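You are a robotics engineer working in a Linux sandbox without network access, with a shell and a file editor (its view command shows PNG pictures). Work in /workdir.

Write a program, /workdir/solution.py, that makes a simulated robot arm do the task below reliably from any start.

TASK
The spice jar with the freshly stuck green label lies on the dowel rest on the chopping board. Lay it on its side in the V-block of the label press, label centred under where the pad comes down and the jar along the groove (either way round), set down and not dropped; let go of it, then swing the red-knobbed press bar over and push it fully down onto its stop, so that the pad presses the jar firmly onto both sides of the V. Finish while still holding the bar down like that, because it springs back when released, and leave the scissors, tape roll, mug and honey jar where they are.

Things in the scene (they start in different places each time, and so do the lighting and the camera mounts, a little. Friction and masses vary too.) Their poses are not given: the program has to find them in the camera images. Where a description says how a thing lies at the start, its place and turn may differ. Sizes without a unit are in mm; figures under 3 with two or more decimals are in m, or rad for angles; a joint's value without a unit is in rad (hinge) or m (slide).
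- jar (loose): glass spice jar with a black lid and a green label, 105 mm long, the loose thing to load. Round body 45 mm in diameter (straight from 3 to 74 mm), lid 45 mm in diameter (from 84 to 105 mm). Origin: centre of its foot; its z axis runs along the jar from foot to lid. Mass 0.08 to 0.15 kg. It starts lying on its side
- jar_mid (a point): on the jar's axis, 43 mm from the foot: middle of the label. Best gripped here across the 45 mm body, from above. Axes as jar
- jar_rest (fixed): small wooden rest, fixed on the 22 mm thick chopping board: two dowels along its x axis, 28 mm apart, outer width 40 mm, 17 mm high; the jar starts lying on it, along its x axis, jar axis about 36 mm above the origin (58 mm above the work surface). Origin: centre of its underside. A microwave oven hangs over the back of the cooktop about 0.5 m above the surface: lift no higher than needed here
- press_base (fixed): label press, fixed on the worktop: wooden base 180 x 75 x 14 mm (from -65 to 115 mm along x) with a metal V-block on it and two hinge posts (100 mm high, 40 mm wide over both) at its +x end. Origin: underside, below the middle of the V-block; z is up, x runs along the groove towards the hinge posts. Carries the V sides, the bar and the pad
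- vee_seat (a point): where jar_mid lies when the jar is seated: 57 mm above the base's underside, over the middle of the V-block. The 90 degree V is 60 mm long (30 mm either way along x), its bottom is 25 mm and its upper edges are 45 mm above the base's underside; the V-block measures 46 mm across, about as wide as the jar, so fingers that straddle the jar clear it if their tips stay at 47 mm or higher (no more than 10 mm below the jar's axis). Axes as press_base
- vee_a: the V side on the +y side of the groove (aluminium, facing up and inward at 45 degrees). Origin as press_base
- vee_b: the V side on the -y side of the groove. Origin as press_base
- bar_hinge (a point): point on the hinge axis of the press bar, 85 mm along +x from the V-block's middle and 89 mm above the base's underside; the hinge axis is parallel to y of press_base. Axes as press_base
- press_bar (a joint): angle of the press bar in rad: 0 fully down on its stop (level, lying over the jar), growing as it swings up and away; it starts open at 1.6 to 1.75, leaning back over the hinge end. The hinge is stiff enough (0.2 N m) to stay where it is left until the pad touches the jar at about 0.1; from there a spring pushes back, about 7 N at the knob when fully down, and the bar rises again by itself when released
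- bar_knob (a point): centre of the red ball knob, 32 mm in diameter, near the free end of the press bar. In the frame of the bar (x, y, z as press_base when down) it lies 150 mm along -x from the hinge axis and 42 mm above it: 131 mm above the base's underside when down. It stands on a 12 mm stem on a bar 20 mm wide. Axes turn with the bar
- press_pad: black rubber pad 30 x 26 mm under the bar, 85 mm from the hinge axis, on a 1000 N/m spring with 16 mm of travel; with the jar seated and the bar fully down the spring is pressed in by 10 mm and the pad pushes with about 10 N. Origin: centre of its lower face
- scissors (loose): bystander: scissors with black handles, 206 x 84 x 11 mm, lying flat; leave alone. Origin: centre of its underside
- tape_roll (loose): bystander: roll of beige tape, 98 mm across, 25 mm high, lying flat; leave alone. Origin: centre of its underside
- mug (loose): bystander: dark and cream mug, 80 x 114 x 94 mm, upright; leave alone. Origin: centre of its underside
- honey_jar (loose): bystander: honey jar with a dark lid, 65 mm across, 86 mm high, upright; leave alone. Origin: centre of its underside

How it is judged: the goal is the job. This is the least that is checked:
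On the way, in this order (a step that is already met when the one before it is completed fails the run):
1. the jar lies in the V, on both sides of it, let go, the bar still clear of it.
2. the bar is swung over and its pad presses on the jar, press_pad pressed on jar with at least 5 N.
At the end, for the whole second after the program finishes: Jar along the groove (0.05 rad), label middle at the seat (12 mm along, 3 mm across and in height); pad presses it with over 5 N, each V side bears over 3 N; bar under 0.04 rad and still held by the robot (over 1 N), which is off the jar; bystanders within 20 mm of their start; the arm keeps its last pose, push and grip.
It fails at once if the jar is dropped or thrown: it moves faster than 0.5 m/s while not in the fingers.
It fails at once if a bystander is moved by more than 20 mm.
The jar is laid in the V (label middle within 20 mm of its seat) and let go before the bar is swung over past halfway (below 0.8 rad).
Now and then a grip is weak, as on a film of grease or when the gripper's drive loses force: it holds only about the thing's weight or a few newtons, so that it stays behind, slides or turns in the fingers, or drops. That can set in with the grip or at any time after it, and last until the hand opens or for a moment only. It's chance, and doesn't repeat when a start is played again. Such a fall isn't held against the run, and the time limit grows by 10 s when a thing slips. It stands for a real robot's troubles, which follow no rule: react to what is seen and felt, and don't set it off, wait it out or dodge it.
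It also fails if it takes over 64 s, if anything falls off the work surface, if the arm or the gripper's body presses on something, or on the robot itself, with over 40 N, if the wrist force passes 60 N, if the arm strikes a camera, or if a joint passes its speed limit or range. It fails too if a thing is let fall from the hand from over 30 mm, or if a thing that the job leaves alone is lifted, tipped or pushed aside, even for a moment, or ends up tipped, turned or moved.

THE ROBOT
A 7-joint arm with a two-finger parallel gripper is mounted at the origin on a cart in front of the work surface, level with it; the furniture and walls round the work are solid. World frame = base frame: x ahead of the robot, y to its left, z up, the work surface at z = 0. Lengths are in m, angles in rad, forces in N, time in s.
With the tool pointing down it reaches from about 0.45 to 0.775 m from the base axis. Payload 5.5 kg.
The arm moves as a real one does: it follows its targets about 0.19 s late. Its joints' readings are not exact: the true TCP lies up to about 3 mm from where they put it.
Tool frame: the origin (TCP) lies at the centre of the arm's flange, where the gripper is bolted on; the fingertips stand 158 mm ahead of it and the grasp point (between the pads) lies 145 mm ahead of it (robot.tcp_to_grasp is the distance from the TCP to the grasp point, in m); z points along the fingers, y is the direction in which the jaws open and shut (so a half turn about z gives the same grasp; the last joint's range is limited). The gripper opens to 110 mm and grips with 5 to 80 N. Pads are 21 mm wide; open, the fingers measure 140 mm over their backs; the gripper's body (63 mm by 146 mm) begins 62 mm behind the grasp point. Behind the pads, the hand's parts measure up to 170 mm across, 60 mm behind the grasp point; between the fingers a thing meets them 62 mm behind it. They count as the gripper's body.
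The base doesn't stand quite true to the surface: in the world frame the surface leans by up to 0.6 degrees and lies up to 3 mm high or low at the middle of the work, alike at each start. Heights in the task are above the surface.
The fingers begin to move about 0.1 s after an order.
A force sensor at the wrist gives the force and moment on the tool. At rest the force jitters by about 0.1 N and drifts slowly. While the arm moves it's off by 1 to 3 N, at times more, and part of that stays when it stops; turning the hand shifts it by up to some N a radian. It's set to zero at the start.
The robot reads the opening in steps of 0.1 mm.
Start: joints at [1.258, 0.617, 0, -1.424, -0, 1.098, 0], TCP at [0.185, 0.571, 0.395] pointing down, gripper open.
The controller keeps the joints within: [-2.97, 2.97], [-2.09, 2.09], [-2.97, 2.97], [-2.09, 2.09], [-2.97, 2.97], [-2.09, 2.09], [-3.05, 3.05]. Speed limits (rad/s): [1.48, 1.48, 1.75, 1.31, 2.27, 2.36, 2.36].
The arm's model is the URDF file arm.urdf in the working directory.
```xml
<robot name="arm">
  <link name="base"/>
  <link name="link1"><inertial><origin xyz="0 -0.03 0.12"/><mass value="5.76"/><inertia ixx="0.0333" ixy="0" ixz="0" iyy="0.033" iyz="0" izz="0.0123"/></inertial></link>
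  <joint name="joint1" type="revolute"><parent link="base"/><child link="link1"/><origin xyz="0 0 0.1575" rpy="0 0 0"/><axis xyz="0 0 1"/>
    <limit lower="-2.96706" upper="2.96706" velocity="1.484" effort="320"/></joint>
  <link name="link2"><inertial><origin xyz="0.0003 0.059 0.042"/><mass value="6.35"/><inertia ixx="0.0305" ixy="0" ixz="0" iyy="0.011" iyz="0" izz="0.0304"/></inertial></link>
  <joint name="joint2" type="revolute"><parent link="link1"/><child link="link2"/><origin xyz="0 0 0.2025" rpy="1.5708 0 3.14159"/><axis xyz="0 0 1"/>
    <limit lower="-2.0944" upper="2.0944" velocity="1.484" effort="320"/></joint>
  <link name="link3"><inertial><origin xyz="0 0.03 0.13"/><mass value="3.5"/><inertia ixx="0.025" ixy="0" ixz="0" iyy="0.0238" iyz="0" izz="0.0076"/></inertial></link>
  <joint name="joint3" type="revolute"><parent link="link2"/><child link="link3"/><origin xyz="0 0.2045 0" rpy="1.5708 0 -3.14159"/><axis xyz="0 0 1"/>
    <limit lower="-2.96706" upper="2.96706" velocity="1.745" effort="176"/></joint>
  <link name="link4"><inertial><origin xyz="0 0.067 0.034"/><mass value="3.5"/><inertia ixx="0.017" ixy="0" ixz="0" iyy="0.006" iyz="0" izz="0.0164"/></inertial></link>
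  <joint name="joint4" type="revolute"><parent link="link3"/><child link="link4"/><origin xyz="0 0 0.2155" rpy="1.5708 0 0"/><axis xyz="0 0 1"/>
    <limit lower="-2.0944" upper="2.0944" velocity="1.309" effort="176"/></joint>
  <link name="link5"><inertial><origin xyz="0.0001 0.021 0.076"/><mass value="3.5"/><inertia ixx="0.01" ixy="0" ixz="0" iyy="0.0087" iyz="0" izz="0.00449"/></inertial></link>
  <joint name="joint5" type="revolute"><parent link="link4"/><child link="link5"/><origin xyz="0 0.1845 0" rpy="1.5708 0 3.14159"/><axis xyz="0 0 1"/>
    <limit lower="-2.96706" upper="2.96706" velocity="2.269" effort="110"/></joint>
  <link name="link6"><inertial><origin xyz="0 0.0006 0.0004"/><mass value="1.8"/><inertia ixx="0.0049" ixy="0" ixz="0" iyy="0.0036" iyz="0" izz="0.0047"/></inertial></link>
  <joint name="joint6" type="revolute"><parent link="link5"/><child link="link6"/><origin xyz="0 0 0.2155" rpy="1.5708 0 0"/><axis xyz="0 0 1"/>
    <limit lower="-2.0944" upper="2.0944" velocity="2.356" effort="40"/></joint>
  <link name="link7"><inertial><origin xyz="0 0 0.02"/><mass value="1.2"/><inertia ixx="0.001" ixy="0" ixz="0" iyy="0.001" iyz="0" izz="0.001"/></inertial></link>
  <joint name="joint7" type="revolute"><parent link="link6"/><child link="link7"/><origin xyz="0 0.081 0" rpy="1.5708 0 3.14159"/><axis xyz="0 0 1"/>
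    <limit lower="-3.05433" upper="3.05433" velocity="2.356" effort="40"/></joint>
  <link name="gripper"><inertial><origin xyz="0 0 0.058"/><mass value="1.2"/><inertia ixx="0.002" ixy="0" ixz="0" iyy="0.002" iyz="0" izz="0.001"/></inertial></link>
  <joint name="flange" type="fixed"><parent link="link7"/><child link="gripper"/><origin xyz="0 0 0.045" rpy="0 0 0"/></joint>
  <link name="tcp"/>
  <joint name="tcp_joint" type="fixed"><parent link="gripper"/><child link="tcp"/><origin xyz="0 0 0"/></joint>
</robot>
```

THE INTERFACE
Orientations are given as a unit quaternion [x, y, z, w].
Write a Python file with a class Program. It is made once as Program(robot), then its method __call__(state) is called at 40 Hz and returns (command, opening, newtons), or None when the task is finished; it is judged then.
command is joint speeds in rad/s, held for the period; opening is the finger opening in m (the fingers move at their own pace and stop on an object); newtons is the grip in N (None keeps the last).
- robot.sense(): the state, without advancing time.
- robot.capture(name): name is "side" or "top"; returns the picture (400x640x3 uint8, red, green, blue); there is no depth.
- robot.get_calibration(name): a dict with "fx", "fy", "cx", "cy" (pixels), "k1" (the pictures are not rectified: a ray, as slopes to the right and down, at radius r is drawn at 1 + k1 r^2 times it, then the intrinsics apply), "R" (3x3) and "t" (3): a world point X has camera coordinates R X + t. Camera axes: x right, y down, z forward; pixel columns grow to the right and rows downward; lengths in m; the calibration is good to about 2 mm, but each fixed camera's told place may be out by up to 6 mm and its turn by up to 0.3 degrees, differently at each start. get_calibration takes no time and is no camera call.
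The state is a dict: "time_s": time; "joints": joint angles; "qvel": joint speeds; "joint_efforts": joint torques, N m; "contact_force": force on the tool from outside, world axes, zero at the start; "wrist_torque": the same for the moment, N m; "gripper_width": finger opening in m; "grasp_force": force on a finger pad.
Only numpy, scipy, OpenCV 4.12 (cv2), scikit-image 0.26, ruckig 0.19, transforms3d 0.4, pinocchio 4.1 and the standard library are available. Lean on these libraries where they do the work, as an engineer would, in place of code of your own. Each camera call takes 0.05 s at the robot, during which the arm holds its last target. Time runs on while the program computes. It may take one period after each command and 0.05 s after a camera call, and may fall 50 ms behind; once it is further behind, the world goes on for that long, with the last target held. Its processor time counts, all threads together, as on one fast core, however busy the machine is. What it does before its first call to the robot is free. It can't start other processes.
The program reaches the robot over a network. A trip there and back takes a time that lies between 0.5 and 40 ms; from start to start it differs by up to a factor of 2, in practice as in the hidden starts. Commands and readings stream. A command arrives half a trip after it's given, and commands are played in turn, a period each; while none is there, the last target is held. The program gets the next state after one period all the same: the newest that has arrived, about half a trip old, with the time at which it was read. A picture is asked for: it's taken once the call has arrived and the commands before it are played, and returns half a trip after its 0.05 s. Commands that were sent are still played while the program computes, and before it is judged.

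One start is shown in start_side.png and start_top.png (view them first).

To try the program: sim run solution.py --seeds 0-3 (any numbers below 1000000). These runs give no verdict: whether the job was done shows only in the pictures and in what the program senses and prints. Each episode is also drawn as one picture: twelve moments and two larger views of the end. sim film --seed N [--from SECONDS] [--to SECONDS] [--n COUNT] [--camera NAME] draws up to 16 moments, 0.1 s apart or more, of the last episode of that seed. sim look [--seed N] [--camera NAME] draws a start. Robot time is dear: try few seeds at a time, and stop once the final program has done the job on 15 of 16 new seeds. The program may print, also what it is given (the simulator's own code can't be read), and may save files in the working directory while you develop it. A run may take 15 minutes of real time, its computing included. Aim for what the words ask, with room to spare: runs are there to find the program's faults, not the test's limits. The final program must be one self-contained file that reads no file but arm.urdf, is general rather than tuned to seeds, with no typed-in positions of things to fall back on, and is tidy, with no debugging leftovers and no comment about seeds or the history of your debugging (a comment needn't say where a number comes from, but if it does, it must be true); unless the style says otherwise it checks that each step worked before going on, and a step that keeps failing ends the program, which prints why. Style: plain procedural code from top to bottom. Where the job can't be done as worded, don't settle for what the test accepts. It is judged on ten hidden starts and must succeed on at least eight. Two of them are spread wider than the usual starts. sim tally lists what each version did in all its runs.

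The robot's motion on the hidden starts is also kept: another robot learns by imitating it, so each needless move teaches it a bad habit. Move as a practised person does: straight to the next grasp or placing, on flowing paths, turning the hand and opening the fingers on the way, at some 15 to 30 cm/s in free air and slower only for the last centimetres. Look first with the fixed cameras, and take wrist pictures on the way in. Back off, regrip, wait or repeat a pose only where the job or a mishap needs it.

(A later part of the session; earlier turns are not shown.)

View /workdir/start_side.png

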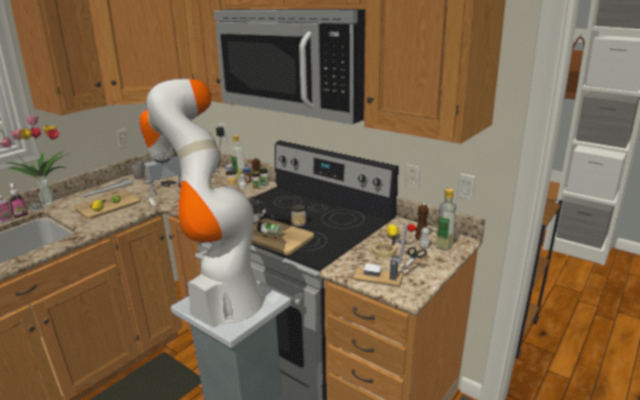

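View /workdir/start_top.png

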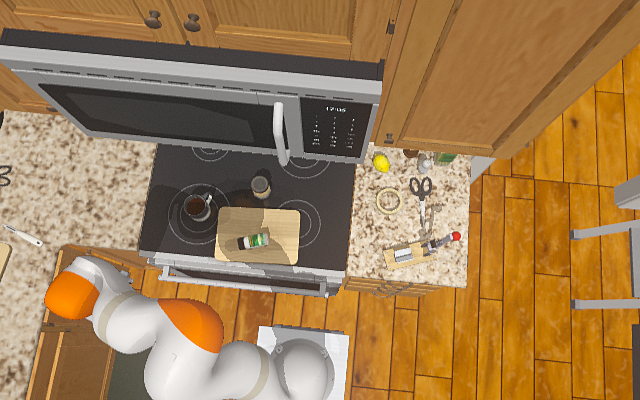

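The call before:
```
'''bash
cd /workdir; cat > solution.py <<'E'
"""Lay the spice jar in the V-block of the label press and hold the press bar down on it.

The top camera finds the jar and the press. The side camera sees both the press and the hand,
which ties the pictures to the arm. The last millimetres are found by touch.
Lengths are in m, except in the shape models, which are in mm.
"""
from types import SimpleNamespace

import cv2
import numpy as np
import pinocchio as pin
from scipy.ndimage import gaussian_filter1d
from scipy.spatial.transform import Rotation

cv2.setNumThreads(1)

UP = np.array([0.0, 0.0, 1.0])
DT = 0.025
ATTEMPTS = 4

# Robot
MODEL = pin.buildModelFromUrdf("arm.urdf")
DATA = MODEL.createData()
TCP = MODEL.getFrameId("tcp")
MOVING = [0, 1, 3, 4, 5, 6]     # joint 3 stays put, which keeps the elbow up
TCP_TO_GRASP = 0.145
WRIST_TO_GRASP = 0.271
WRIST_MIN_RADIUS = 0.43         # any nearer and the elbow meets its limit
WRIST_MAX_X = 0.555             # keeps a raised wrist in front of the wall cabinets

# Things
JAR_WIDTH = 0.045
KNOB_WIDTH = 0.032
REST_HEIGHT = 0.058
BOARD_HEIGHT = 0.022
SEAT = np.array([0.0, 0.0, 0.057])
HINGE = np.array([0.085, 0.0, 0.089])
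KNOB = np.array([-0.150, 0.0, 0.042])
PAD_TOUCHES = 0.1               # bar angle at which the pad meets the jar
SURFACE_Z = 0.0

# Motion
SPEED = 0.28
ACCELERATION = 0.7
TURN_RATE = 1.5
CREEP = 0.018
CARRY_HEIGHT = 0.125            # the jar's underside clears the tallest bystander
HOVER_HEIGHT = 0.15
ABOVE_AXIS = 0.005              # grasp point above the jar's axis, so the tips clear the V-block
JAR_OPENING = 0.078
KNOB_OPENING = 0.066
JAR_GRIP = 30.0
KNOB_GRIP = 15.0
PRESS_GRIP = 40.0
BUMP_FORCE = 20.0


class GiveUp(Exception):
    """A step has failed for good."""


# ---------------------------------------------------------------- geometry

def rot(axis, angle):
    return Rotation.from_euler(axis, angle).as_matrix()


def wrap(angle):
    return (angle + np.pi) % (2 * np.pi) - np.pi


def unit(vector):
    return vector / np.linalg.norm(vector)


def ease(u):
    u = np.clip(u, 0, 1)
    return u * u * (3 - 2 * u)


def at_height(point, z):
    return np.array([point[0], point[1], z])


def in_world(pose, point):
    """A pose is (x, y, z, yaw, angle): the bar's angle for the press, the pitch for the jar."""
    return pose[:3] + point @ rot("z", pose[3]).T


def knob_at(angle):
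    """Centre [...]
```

```text
0 [ 0.424 -0.258  0.    -1.664  1.629] [0.501 0.331 0.058 0.987 0.   ] [0.0072 0.0011] 0.35
1 [ 0.482 -0.237 -0.    -1.203  1.711] [0.449 0.11  0.058 1.388 0.   ] [-0.002   0.0118] 0.28
2 [ 0.449 -0.303  0.    -1.625  1.715] [0.456 0.226 0.058 0.702 0.   ] [0.0044 0.0023] 0.24
3 [ 0.426 -0.316  0.    -1.379  1.715] [0.446 0.125 0.058 1.267 0.   ] [ 0.0021 -0.0049] 0.2
4 [ 0.46  -0.263  0.    -1.637  1.752] [0.522 0.165 0.058 0.94  0.   ] [-0.0025  0.0075] 0.16
5 [ 0.423 -0.298  0.    -1.534  1.692] [0.426 0.237 0.058 0.803 0.   ] [-0.0006  0.0054] 0.19
6 [ 0.476 -0.303  0.    -1.482  1.679] [0.473 0.12  0.058 1.844 0.   ] [ 0.0043 -0.0018] 0.23
7 [ 0.466 -0.303  0.    -1.561  1.624] [0.464 0.205 0.058 1.113 0.   ] [0.0035 0.0024] 0.21
8 [ 0.443 -0.206  0.    -1.28   1.632] [0.467 0.219 0.058 0.828 0.   ] [0.0006 0.0033] 0.22
9 [ 0.428 -0.256  0.    -1.287  1.685] [0.456 0.103 0.058 0.836 0.   ] [0.0088 0.0038] 0.26
10 [ 0.434 -0.323  0.    -1.597  1.766] [0.446 0.209 0.058 1.207 0.   ] [0.0029 0.0059] 0.19
11 [ 0.548 -0.24   0.    -1.65   1.615] [0.464 0.227 0.058 1.26  0.   ] [-0.0037  0.0047] 0.2
12 [ 0.537 -0.24   0.    -1.589  1.74 ] [0.48  0.203 0.058 1.295 0.   ] [-0.0008  0.005 ] 0.2
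13 [ 0.428 -0.311  0.    -1.547  1.729] [0.473 0.275 0.058 1.665 0.   ] [0.007  0.0034] 0.22
seed 2: ran (16.7 s, 0.08 s of it while the program computed)
  peaks (forces smoothed over 0.04 s; joint_speed as a share of its limit): {'wrist_N': 52.43, 'joint_speed': 0.52}
  printed:
    press [ 0.4485 -0.3033  0.     -1.6249  1.7149] jar [0.456  0.2256 0.058  0.7018 0.    ] shift [0.0045 0.0023]
    jar in the V: -6.8 mm along, +6.5 mm up, pitch +0.10
    done: holding the bar on its stop with 16 N
1 run
2.52 pick_up/glide          [-528.5  -21.1   64.8] [-530.3  -22.0   95.2] F [   0.9    0.3   -0.4] w 78.0 g 0.0
2.59 pick_up/glide          [-528.5  -21.1   63.1] [-529.4  -21.5   83.1] F [  -0.1    0.2   -1.1] w 78.0 g 0.0
2.67 pick_up/settle/wait    [-528.5  -21.1   63.0] [-528.9  -21.3   74.4] F [   0.1   -0.7   -1.8] w 78.0 g 0.0
2.74 pick_up/wait           [-528.5  -21.1   63.0] [-528.7  -21.2   68.9] F [  -0.4    0.3   -1.6] w 78.0 g 0.0
2.82 pick_up/wait           [-528.5  -21.1   63.0] [-528.6  -21.2   65.9] F [   0.5   -0.5   -1.0] w 78.0 g 0.0
2.89 pick_up/wait           [-528.5  -21.1   63.0] [-528.5  -21.1   64.4] F [  -0.1   -0.5   -0.5] w 74.9 g 0.0
2.97 pick_up/wait           [-528.5  -21.1   63.0] [-528.6  -21.1   63.7] F [   0.3   -0.1    0.0] w 52.0 g 0.0
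3.04 carry/glide            [-528.5  -21.1   63.3] [-528.7  -21.2   63.4] F [  -1.8   -3.5    9.9] w 44.9 g 30.0
3.12 carry/glide            [-528.5  -21.1   65.6] [-528.8  -21.2   63.3] F [  -1.9   -4.4   12.4] w 44.9 g 30.0
3.19 carry/glide            [-528.5  -21.1   71.2] [-528.8  -21.2   63.5] F [  -2.2   -2.5    2.0] w 44.9 g 30.0
3.27 carry/glide            [-528.5  -21.1   81.0] [-528.5  -21.2   64.4] F [   0.4   -0.1   -2.5] w 44.9 g 30.0
3.34 carry/glide            [-528.5  -21.1   94.2] [-528.4  -21.2   67.5] F [   0.5    0.7   -2.3] w 44.9 g 30.0
3.42 carry/glide            [-524.7  -20.4  106.1] [-528.4  -21.2   73.6] F [   0.1   -0.1   -2.6] w 44.9 g 30.0
3.49 carry/glide            [-514.6  -18.7  114.6] [-528.4  -21.1   82.8] F [  -0.7   -0.8   -2.0] w 44.9 g 30.0
3.57 carry/glide            [-498.8  -15.9  120.4] [-526.7  -20.7   93.4] F [  -2.4   -0.3   -0.9] w 44.9 g 30.0
3.64 carry/glide            [-479.1  -12.4  123.7] [-521.2  -19.6  103.2] F [  -0.9   -0.6    0.2] w 44.9 g 30.0
3.72 carry/glide            [-458.4   -8.8  124.9] [-511.2  -17.7  111.4] F [  -1.1   -0.3    0.4] w 44.9 g 30.0
3.79 carry/glide            [-437.8   -5.2  125.0] [-496.7  -14.9  117.2] F [  -1.7   -1.0   -0.2] w 44.9 g 30.0
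3.87 carry/glide            [-417.1   -1.5  125.0] [-479.2  -11.7  121.0] F [  -0.6   -0.5    0.7] w 44.9 g 30.0
3.94 carry/glide            [-396.4    2.1  125.0] [-460.0   -8.2  123.0] F [  -1.4    1.4   -0.4] w 44.9 g 30.0
4.02 carry/glide            [-375.7    5.7  125.0] [-440.1   -4.6  124.1] F [  -1.0    0.7   -2.2] w 44.9 g 30.0
4.09 carry/glide            [-355.0    9.4  125.0] [-419.8   -1.0  124.5] F [   0.9    1.0   -2.2] w 44.9 g 30.0
4.17 carry/glide            [-334.3   12.9  125.0] [-399.3    2.6  124.8] F [  -0.9   -3.0   -0.9] w 44.9 g 30.0
4.24 carry/glide            [-313.5   15.9  125.0] [-378.7    6.3  124.9] F [   0.5    0.2   -1.4] w 44.9 g 30.0
4.32 carry/glide            [-292.7   18.2  125.0] [-358.1    9.8  124.9] F [  -0.2    0.5   -0.8] w 44.9 g 30.0
4.39 carry/glide            [-271.7   19.7  125.0] [-337.4   13.1  125.0] F [   0.6   -1.8   -1.9] w 44.9 g 30.0
4.47 carry/glide            [-250.7   20.4  125.0] [-316.6   16.0  125.0] F [  -1.8   -0.9   -0.7] w 44.9 g 30.0
4.54 carry/glide            [-229.7   20.4  125.0] [-295.7   18.2  125.0] F [  -0.1   -1.2   -1.3] w 44.9 g 30.0
4.62 carry/glide            [-208.8   19.7  125.0] [-274.8   19.7  125.0] F [   1.3    0.4    0.7] w 44.9 g 30.0
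4.69 carry/glide            [-187.8   18.2  125.0] [-253.9   20.6  125.0] F [   0.5    0.3    0.3] w 44.9 g 30.0
4.77 carry/glide            [-166.9   16.2  125.0] [-232.9   20.7  125.0] F [  -0.8    1.5   -0.9] w 44.9 g 30.0
4.84 carry/glide            [-146.0   14.1  125.0] [-211.9   20.0  125.0] F [  -2.2    0.8   -1.9] w 44.9 g 30.0
4.92 carry/glide            [-125.1   12.1  125.0] [-190.9   18.7  125.0] F [   1.0   -0.0   -2.4] w 44.9 g 30.0
4.99 carry/glide            [-104.2   10.1  125.0] [-170.0   17.1  125.0] F [   1.0   -0.9   -3.9] w 44.9 g 30.0
5.07 carry/glide            [ -83.3    8.1  125.0] [-149.1   15.3  125.0] F [  -0.1    0.0   -2.5] w 44.9 g 30.0
5.14 carry/glide            [ -62.4    6.0  124.7] [-128.2   13.4  125.0] F [   0.9   -0.9   -2.0] w 44.9 g 30.0
5.22 carry/glide            [ -41.7    4.0  123.0] [-107.3   11.4  125.0] F [   0.2    0.7   -3.3] w 44.9 g 30.0
5.29 carry/glide            [ -23.3    2.3  119.6] [ -86.4    9.4  124.8] F [  -0.7   -0.4   -2.3] w 44.9 g 30.0
5.37 carry/glide            [  -9.5    0.9  114.0] [ -65.7    7.4  124.0] F [  -0.5   -0.2   -2.1] w 44.9 g 30.0
5.44 carry/glide            [  -1.4    0.1  105.6] [ -46.0    5.5  122.0] F [   0.8   -0.7   -0.1] w 44.9 g 30.0
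5.52 carry/glide            [   0.0    0.0   93.7] [ -28.9    3.6  118.4] F [   2.2   -1.8    0.1] w 44.9 g 30.0
5.59 carry/glide            [   0.0    0.0   83.3] [ -15.9    2.2  112.5] F [   0.9   -1.3    0.4] w 44.9 g 30.0
5.67 carry/glide            [   0.0    0.0   76.9] [  -7.9    1.2  104.2] F [   2.2    0.2   -1.8] w 44.9 g 30.0
5.74 carry/glide            [   0.0    0.0   74.2] [  -3.8    0.6   94.7] F [   1.5    0.7   -1.5] w 44.9 g 30.0
5.82 set_down               [   0.0    0.0   73.6] [  -1.8    0.3   86.4] F [   0.4    0.2   -3.2] w 44.9 g 30.0
5.89 set_down               [   0.0    0.0   72.2] [  -0.9    0.1   80.6] F [   1.0    0.4   -2.2] w 44.9 g 30.0
5.97 set_down               [   0.0    0.0   70.9] [  -0.4   -0.0   77.0] F [  -0.1   -0.5   -1.9] w 44.9 g 30.0
6.04 set_down               [   0.0    0.0   69.5] [  -0.2   -0.0   74.6] F [  -0.4   -0.2   -1.2] w 44.9 g 30.0
6.12 set_down               [   0.0    0.0   68.2] [  -0.1   -0.1   72.8] F [   0.0   -0.1   -1.5] w 44.9 g 30.0
6.19 set_down               [   0.0    0.0   66.8] [  -0.0   -0.0   71.2] F [  -0.1   -0.1   -1.3] w 44.9 g 30.0
6.27 set_down               [   0.0    0.0   65.5] [  -0.0   -0.0   69.8] F [   0.7    0.3   -1.3] w 44.9 g 30.0
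6.34 set_down               [   0.0    0.0   64.1] [   0.0   -0.0   68.4] F [  -0.3    0.1   -1.4] w 44.9 g 30.0
6.42 set_down               [   0.0    0.0   62.8] [   0.0   -0.0   67.0] F [   0.2    0.1   -1.4] w 44.9 g 30.0
6.49 set_down               [   0.0    0.0   61.4] [   0.0   -0.0   65.6] F [  -0.0    0.1   -0.9] w 44.9 g 30.0
6.57 set_down               [   0.0    0.0   60.1] [   0.0   -0.0   64.3] F [  -0.0    0.3   -1.6] w 44.9 g 30.0
6.64 set_down               [   0.0    0.0   58.7] [   0.0   -0.1   62.9] F [   0.3   -0.4   -1.6] w 44.9 g 30.0
6.72 set_down               [   0.0    0.0   57.4] [   0.0   -0.0   61.6] F [  -0.2    0.6   -1.8] w 44.9 g 30.0
6.79 set_down               [   0.0    0.0   56.0] [   0.0   -0.1   60.2] F [  -0.3    0.5   -1.5] w 44.9 g 30.0
6.87 set_down               [  -0.0   -0.3   59.5] [   0.0   -0.3   58.9] F [  -0.6  -11.4   24.9] w 44.9 g 30.0
6.94 set_down               [  -0.0   -1.5   61.1] [   0.2   -0.4   58.5] F [  -5.8  -16.5   51.3] w 44.9 g 30.0
7.02 set_down               [  -0.0   -2.2   61.8] [   0.1   -0.5   58.8] F [  -1.0   -4.7   10.0] w 44.9 g 30.0
7.09 set_down               [   0.0   -2.2   61.4] [   0.0   -0.7   59.6] F [  -0.1    0.2   -1.4] w 44.9 g 30.0
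7.17 set_down               [   0.0   -2.1   61.1] [   0.0   -1.4   60.5] F [  -0.1    0.2   -1.1] w 44.9 g 30.0
7.24 set_down               [   0.0   -2.1   60.7] [   0.0   -1.8   61.0] F [   0.2   -0.0   -1.0] w 44.9 g 30.0
7.32 set_down               [   0.0   -2.1   60.4] [   0.1   -2.0   61.1] F [   0.1   -0.4   -1.3] w 44.9 g 30.0
7.39 set_down               [   0.0   -2.2   60.1] [   0.0   -2.1   60.9] F [  -0.0   -0.2   -1.4] w 44.9 g 30.0
7.47 set_down               [   0.0   -2.2   59.7] [   0.0   -2.1   60.7] F [   0.0    0.5   -0.5] w 44.9 g 30.0
7.54 set_down               [  -0.0   -2.1   59.4] [   0.0   -2.0   60.4] F [  -0.1    1.7    1.0] w 44.9 g 30.0
7.62 set_down               [   0.0   -1.9   59.2] [   0.1   -1.9   60.2] F [   0.1    3.1    2.8] w 44.9 g 30.0
7.69 set_down               [  -0.0   -1.6   59.1] [   0.1   -1.7   60.0] F [  -0.1    3.8    4.0] w 44.9 g 30.0
7.77 set_down               [   0.0   -1.3   58.9] [   0.1   -1.5   59.8] F [  -0.3    4.4    4.6] w 44.9 g 30.0
7.84 set_down               [  -0.0   -0.9   58.8] [   0.1   -1.3   59.6] F [   0.2    4.1    4.5] w 44.9 g 30.0
7.92 let_go                 [  -0.0   -0.9   58.8] [   0.1   -1.1   59.3] F [   0.2    3.8    4.1] w 44.9 g 30.0
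7.99 let_go                 [  -0.0   -0.9   58.8] [   0.1   -0.9   59.2] F [  -0.0    3.2    3.2] w 44.9 g 30.0
8.07 let_go/wait            [  -0.0   -0.9   58.8] [   0.0   -1.0   59.0] F [  -0.1   -0.2   -0.0] w 47.3 g 0.0
8.14 reach_knob/glide       [  -0.0   -0.9   58.8] [   0.0   -1.0   58.8] F [  -0.1   -0.1    0.2] w 51.0 g 0.0
8.22 reach_knob/glide       [  -0.0   -0.9   59.4] [   0.0   -1.0   58.8] F [   0.0   -0.0    0.0] w 62.1 g 0.0
8.29 reach_knob/glide       [  -0.0   -0.9   62.6] [  -0.0   -1.0   58.8] F [  -0.1    0.0   -0.1] w 65.2 g 0.0
8.37 reach_knob/glide       [  -0.0   -0.8   69.7] [  -0.0   -0.9   59.2] F [  -0.0   -0.1   -0.4] w 65.8 g 0.0
8.44 reach_knob/glide       [   0.0   -0.6   80.9] [  -0.0   -1.0   60.8] F [   0.7    0.5   -1.2] w 65.9 g 0.0
8.52 reach_knob/glide       [   0.0   -0.4   96.0] [  -0.0   -1.0   64.9] F [   0.5    0.1   -1.3] w 66.0 g 0.0
8.59 reach_knob/glide       [   1.5   -0.2  114.8] [   0.0   -0.9   72.1] F [   0.2    0.6   -3.0] w 66.0 g 0.0
8.67 reach_knob/glide       [   5.4   -0.1  135.3] [   0.1   -0.6   83.0] F [  -0.8    0.5   -2.0] w 66.0 g 0.0
8.74 reach_knob/glide       [  11.0   -0.0  155.6] [   0.9   -0.3   97.5] F [  -0.9    1.4   -2.4] w 66.0 g 0.0
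8.82 reach_knob/glide       [  17.9   -0.0  175.4] [   3.0    0.1  114.8] F [   0.3    0.3   -0.7] w 66.0 g 0.0
8.89 reach_knob/glide       [  26.6   -0.0  194.5] [   6.9    0.4  133.5] F [  -0.5   -0.4    0.1] w 66.0 g 0.0
8.97 reach_knob/glide       [  39.2    0.0  211.0] [  12.1    0.6  152.8] F [  -0.3   -0.6   -0.8] w 66.0 g 0.0
9.04 reach_knob/glide       [  55.3   -0.0  222.8] [  19.1    0.8  171.9] F [  -0.7   -0.1    0.9] w 66.0 g 0.0
9.12 reach_knob/glide       [  74.6    0.0  229.5] [  28.5    0.9  189.9] F [  -0.7    0.3    1.4] w 66.0 g 0.0
9.19 reach_knob/glide       [  95.3   -0.0  231.4] [  41.0    1.0  205.1] F [  -2.2    1.2    0.2] w 66.0 g 0.0
9.27 reach_knob/glide       [ 113.6    0.0  231.4] [  56.5    1.1  216.6] F [  -0.7    0.4    0.7] w 66.0 g 0.0
9.34 reach_knob/glide       [ 128.1    0.0  231.4] [  74.3    1.1  223.8] F [  -1.0    0.7    2.3] w 66.0 g 0.0
9.42 reach_knob/glide       [ 138.6   -0.0  231.4] [  92.4    1.1  227.8] F [   0.0   -0.5    1.2] w 66.0 g 0.0
9.49 reach_knob/glide       [ 145.2    0.0  231.4] [ 109.1    0.8  229.7] F [   1.5    0.6   -0.2] w 66.0 g 0.0
9.57 reach_knob/glide       [ 147.7   -0.0  231.4] [ 123.0    0.6  230.7] F [   1.7    1.6   -0.3] w 66.0 g 0.0
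9.64 reach_knob/glide       [ 148.1   -0.0  231.4] [ 133.5    0.4  231.1] F [   2.9    0.9   -0.0] w 66.0 g 0.0
9.72 grip_knob              [ 148.1    0.0  231.4] [ 140.4    0.1  231.2] F [   1.7    0.7    0.3] w 66.0 g 0.0
9.87 grip_knob              [ 148.1    0.0  231.4] [ 146.3    0.0  231.4] F [   0.2   -0.1   -0.1] w 66.0 g 0.0
9.94 grip_knob              [ 148.1    0.0  231.4] [ 147.3   -0.0  231.4] F [   0.6   -0.0   -0.2] w 63.0 g 0.0
10.02 grip_knob              [ 148.1    0.0  231.4] [ 147.8   -0.0  231.4] F [   0.0   -0.1   -0.0] w 40.1 g 0.0
10.09 grip_knob              [ 148.1   -0.6  231.4] [ 148.0   -0.7  231.3] F [   0.2  -12.3    1.9] w 31.8 g 6.0
10.17 grip_knob              [ 148.1   -1.2  231.4] [ 148.1   -0.9  231.2] F [  -0.4  -10.6    1.1] w 31.6 g 6.0
10.24 grip_knob              [ 148.1   -1.7  231.4] [ 148.1   -1.0  231.3] F [  -0.2   -7.4    0.2] w 31.6 g 6.0
10.32 grip_knob              [ 148.1   -2.0  231.4] [ 148.1   -1.1  231.3] F [  -0.0   -2.9   -1.9] w 31.6 g 6.0
10.39 grip_knob              [ 148.1   -2.0  231.4] [ 148.1   -1.3  231.3] F [   0.3    1.5   -3.4] w 31.5 g 6.0
10.47 grip_knob              [ 148.1   -1.8  231.4] [ 148.1   -1.4  231.3] F [   0.1    4.7   -4.1] w 31.6 g 6.0
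10.54 grip_knob              [ 148.1   -1.4  231.4] [ 148.0   -1.4  231.3] F [  -0.0    6.1   -4.4] w 31.6 g 6.0
10.62 grip_knob              [ 148.1   -1.0  231.4] [ 148.0   -1.4  231.4] F [   0.0    5.6   -4.2] w 31.6 g 6.0
10.69 grip_knob              [ 148.1   -0.8  231.4] [ 147.9   -1.3  231.3] F [  -1.1    3.9   -3.0] w 31.6 g 6.0
10.77 grip_knob              [ 148.1   -0.6  231.4] [ 148.0   -1.2  231.3] F [  -1.3    1.2   -2.1] w 31.5 g 6.0
10.84 grip_knob              [ 148.1   -0.7  231.4] [ 148.0   -1.1  231.3] F [  -1.4   -1.4   -1.3] w 31.6 g 6.0
10.92 grip_knob              [ 148.1   -0.8  231.4] [ 148.0   -1.1  231.3] F [  -1.2   -3.0   -0.8] w 31.6 g 6.0
10.99 grip_knob              [ 148.1   -1.0  231.4] [ 148.0   -1.1  231.3] F [  -1.2   -3.3   -0.9] w 31.6 g 6.0
11.07 grip_knob              [ 148.1   -1.2  231.4] [ 148.0   -1.1  231.3] F [  -1.1   -3.2   -1.0] w 31.6 g 6.0
11.14 grip_knob              [ 148.1   -1.4  231.4] [ 148.1   -1.1  231.3] F [  -0.5   -1.8   -1.8] w 31.6 g 6.0
11.22 grip_knob              [ 148.1   -1.4  231.4] [ 148.1   -1.2  231.3] F [  -0.2   -0.5   -2.3] w 31.5 g 6.0
11.29 grip_knob              [ 148.1   -1.4  231.4] [ 148.1   -1.2  231.3] F [   0.2    1.0   -2.9] w 31.5 g 6.0
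11.37 grip_knob              [ 148.1   -1.3  231.4] [ 148.1   -1.3  231.3] F [   0.5    2.0   -3.3] w 31.5 g 6.0
11.44 grip_knob              [ 148.1   -1.2  231.4] [ 148.1   -1.3  231.3] F [   0.6    2.2   -3.5] w 31.5 g 6.0
11.52 grip_knob              [ 148.1   -1.1  231.4] [ 148.1   -1.3  231.3] F [   0.4    1.9   -3.3] w 31.5 g 6.0
11.59 grip_knob              [ 148.1   -1.0  231.4] [ 148.0   -1.2  231.3] F [  -0.2    1.0   -2.9] w 31.5 g 6.0
11.67 grip_knob              [ 148.1   -1.0  231.4] [ 148.0   -1.2  231.3] F [  -0.7    0.2   -2.3] w 31.5 g 6.0
11.74 grip_knob              [ 148.1   -1.0  231.4] [ 148.0   -1.2  231.3] F [  -0.9   -0.7   -2.0] w 31.5 g 6.0
11.82 swing_and_press        [ 148.1   -1.0  231.4] [ 148.0   -1.2  231.3] F [  -0.9   -1.1   -1.7] w 31.6 g 6.0
11.89 swing_and_press        [ 146.9   -1.1  231.8] [ 148.0   -1.1  231.3] F [  -0.9   -1.3   -1.8] w 31.3 g 15.0
11.97 swing_and_press        [ 142.8   -1.1  233.4] [ 148.0   -1.2  231.3] F [   0.5   -0.8   -2.4] w 31.3 g 15.0
12.04 swing_and_press        [ 134.7   -1.1  236.3] [ 147.5   -1.2  231.5] F [   1.8    0.1   -2.5] w 31.3 g 15.0
12.12 swing_and_press        [ 122.8   -1.1  239.8] [ 145.3   -1.2  232.3] F [   2.6    0.5   -2.6] w 31.3 g 15.0
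12.19 swing_and_press        [ 108.3   -1.1  242.7] [ 140.6   -1.2  234.2] F [   4.2    0.1    0.1] w 31.3 g 15.0
12.27 swing_and_press        [  93.4   -1.1  244.3] [ 132.8   -1.2  236.8] F [   5.7   -1.7    3.6] w 31.3 g 15.0
12.34 swing_and_press        [  78.4   -1.3  244.6] [ 121.9   -1.2  239.6] F [   4.7   -5.2    7.4] w 31.3 g 15.0
12.42 swing_and_press        [  63.5   -1.5  243.6] [ 109.1   -1.1  242.0] F [   3.1   -7.6    9.3] w 31.3 g 15.0
12.49 swing_and_press        [  48.7   -1.8  241.1] [  95.1   -1.1  243.4] F [   4.1   -6.8    7.1] w 31.3 g 15.0
12.57 swing_and_press        [  34.2   -2.0  237.0] [  80.5   -1.2  243.6] F [   1.7   -5.3    2.8] w 31.3 g 15.0
12.64 swing_and_press        [  20.3   -2.2  231.4] [  65.7   -1.3  242.4] F [   2.2   -3.8    0.5] w 31.3 g 15.0
12.72 swing_and_press        [   7.0   -2.2  224.5] [  51.1   -1.4  239.9] F [   2.8   -0.1   -2.0] w 31.3 g 15.0
12.79 swing_and_press        [  -5.5   -2.2  216.3] [  36.8   -1.4  236.0] F [   1.4    1.3   -1.8] w 31.3 g 15.0
12.87 swing_and_press        [ -17.3   -2.2  207.0] [  23.0   -1.4  230.7] F [  -0.3    0.8    0.7] w 31.3 g 15.0
12.94 swing_and_press        [ -28.2   -2.2  196.7] [   9.7   -1.4  224.1] F [   0.1    0.9    3.0] w 31.3 g 15.0
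13.02 swing_and_press        [ -38.0   -2.1  185.4] [  -2.9   -1.4  216.2] F [  -1.3    1.1    4.2] w 31.3 g 15.0
13.09 swing_and_press        [ -46.8   -2.1  173.2] [ -14.7   -1.4  207.2] F [  -2.4    1.6    4.2] w 31.3 g 15.0
13.17 swing_and_press        [ -54.1   -2.0  160.8] [ -25.6   -1.4  197.1] F [  -2.7    1.8    5.5] w 30.8 g 40.0
13.24 swing_and_press        [ -59.1   -1.9  150.5] [ -35.5   -1.3  186.0] F [  -3.2    1.7    4.1] w 30.8 g 40.0
13.32 swing_and_press        [ -62.0   -1.9  143.6] [ -44.2   -1.3  174.3] F [  -2.1    2.8    1.8] w 30.8 g 40.0
13.39 swing_and_press        [ -63.0   -1.7  140.4] [ -51.0   -1.3  163.3] F [   3.1    4.5   -2.1] w 30.8 g 40.0
13.47 swing_and_press        [ -62.9   -1.6  139.9] [ -55.8   -1.3  154.2] F [   8.0    5.2   -3.2] w 30.8 g 40.0
13.54 swing_and_press        [ -63.3   -1.6  138.6] [ -58.9   -1.2  147.7] F [  11.3    4.9   -4.0] w 30.8 g 40.0
13.62 swing_and_press        [ -63.7   -1.6  137.3] [ -60.4   -1.1  143.9] F [  13.6    5.1   -1.7] w 30.8 g 40.0
13.69 swing_and_press        [ -64.1   -1.6  136.0] [ -61.4   -1.1  141.4] F [  13.0    4.6   -1.1] w 30.8 g 40.0
13.77 swing_and_press        [ -64.5   -1.6  134.7] [ -62.0   -1.1  139.5] F [  12.4    4.0   -0.5] w 30.8 g 40.0
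13.84 swing_and_press        [ -64.9   -1.6  133.5] [ -62.6   -1.1  138.0] F [  12.5    3.9    0.4] w 30.8 g 40.0
13.92 swing_and_press        [ -65.3   -1.6  132.2] [ -63.1   -1.1  136.6] F [  11.4    3.8    1.5] w 30.8 g 40.0
13.99 swing_and_press        [ -65.7   -1.6  130.9] [ -63.5   -1.1  135.3] F [  11.6    3.4    1.8] w 30.8 g 40.0
14.07 swing_and_press        [ -66.1   -1.6  129.6] [ -63.9   -1.1  134.0] F [  11.5    3.7    2.5] w 30.8 g 40.0
14.14 swing_and_press        [ -66.5   -1.6  128.3] [ -64.3   -1.1  132.7] F [  11.2    3.6    3.3] w 30.8 g 40.0
14.22 swing_and_press        [ -66.9   -1.6  127.0] [ -64.7   -1.1  131.4] F [  11.4    2.9    3.5] w 30.8 g 40.0
14.29 swing_and_press        [ -65.1   -1.0  130.2] [ -65.1   -1.0  130.2] F [  11.9   -1.3   26.1] w 30.8 g 40.0
14.37 swing_and_press        [ -64.7   -1.0  131.4] [ -65.2   -0.9  129.6] F [  11.4   -8.9   54.9] w 30.8 g 40.0
14.44 swing_and_press        [ -64.3   -1.0  132.6] [ -65.0   -0.9  129.9] F [   7.0   -8.4   39.4] w 30.8 g 40.0
14.52 swing_and_press        [ -64.3   -1.0  132.7] [ -64.8   -1.0  130.5] F [   4.3   -1.9    6.3] w 30.8 g 40.0
14.59 swing_and_press        [ -64.4   -1.0  132.3] [ -64.6   -1.0  131.3] F [   3.1   -0.8    2.8] w 30.8 g 40.0
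14.67 swing_and_press        [ -64.5   -1.0  131.9] [ -64.3   -1.0  132.0] F [   2.2   -0.5    2.7] w 30.8 g 40.0
14.74 swing_and_press        [ -64.7   -1.0  131.5] [ -64.3   -1.0  132.2] F [   2.2   -0.9    2.3] w 30.8 g 40.0
14.82 swing_and_press        [ -64.8   -1.0  131.1] [ -64.2   -1.0  132.1] F [   2.3   -1.4    4.9] w 30.8 g 40.0
14.89 swing_and_press        [ -64.9   -1.0  130.8] [ -64.3   -1.0  131.9] F [   1.6   -1.2    5.1] w 30.8 g 40.0
14.97 swing_and_press        [ -65.0   -1.0  130.5] [ -64.5   -1.0  131.6] F [   1.6   -1.3    5.6] w 30.8 g 40.0
15.04 swing_and_press        [ -65.1   -1.0  130.2] [ -64.6   -1.0  131.3] F [   1.6   -1.2    5.9] w 30.8 g 40.0
15.12 swing_and_press        [ -65.2   -1.0  129.9] [ -64.7   -1.0  131.0] F [   1.3   -1.4    6.3] w 30.8 g 40.0
15.19 swing_and_press        [ -65.2   -1.0  129.6] [ -64.7   -1.0  130.7] F [   1.3   -1.4    6.2] w 30.8 g 40.0
15.27 swing_and_press        [ -65.3   -1.0  129.4] [ -64.8   -0.9  130.4] F [   1.6   -2.1   10.1] w 30.8 g 40.0
```

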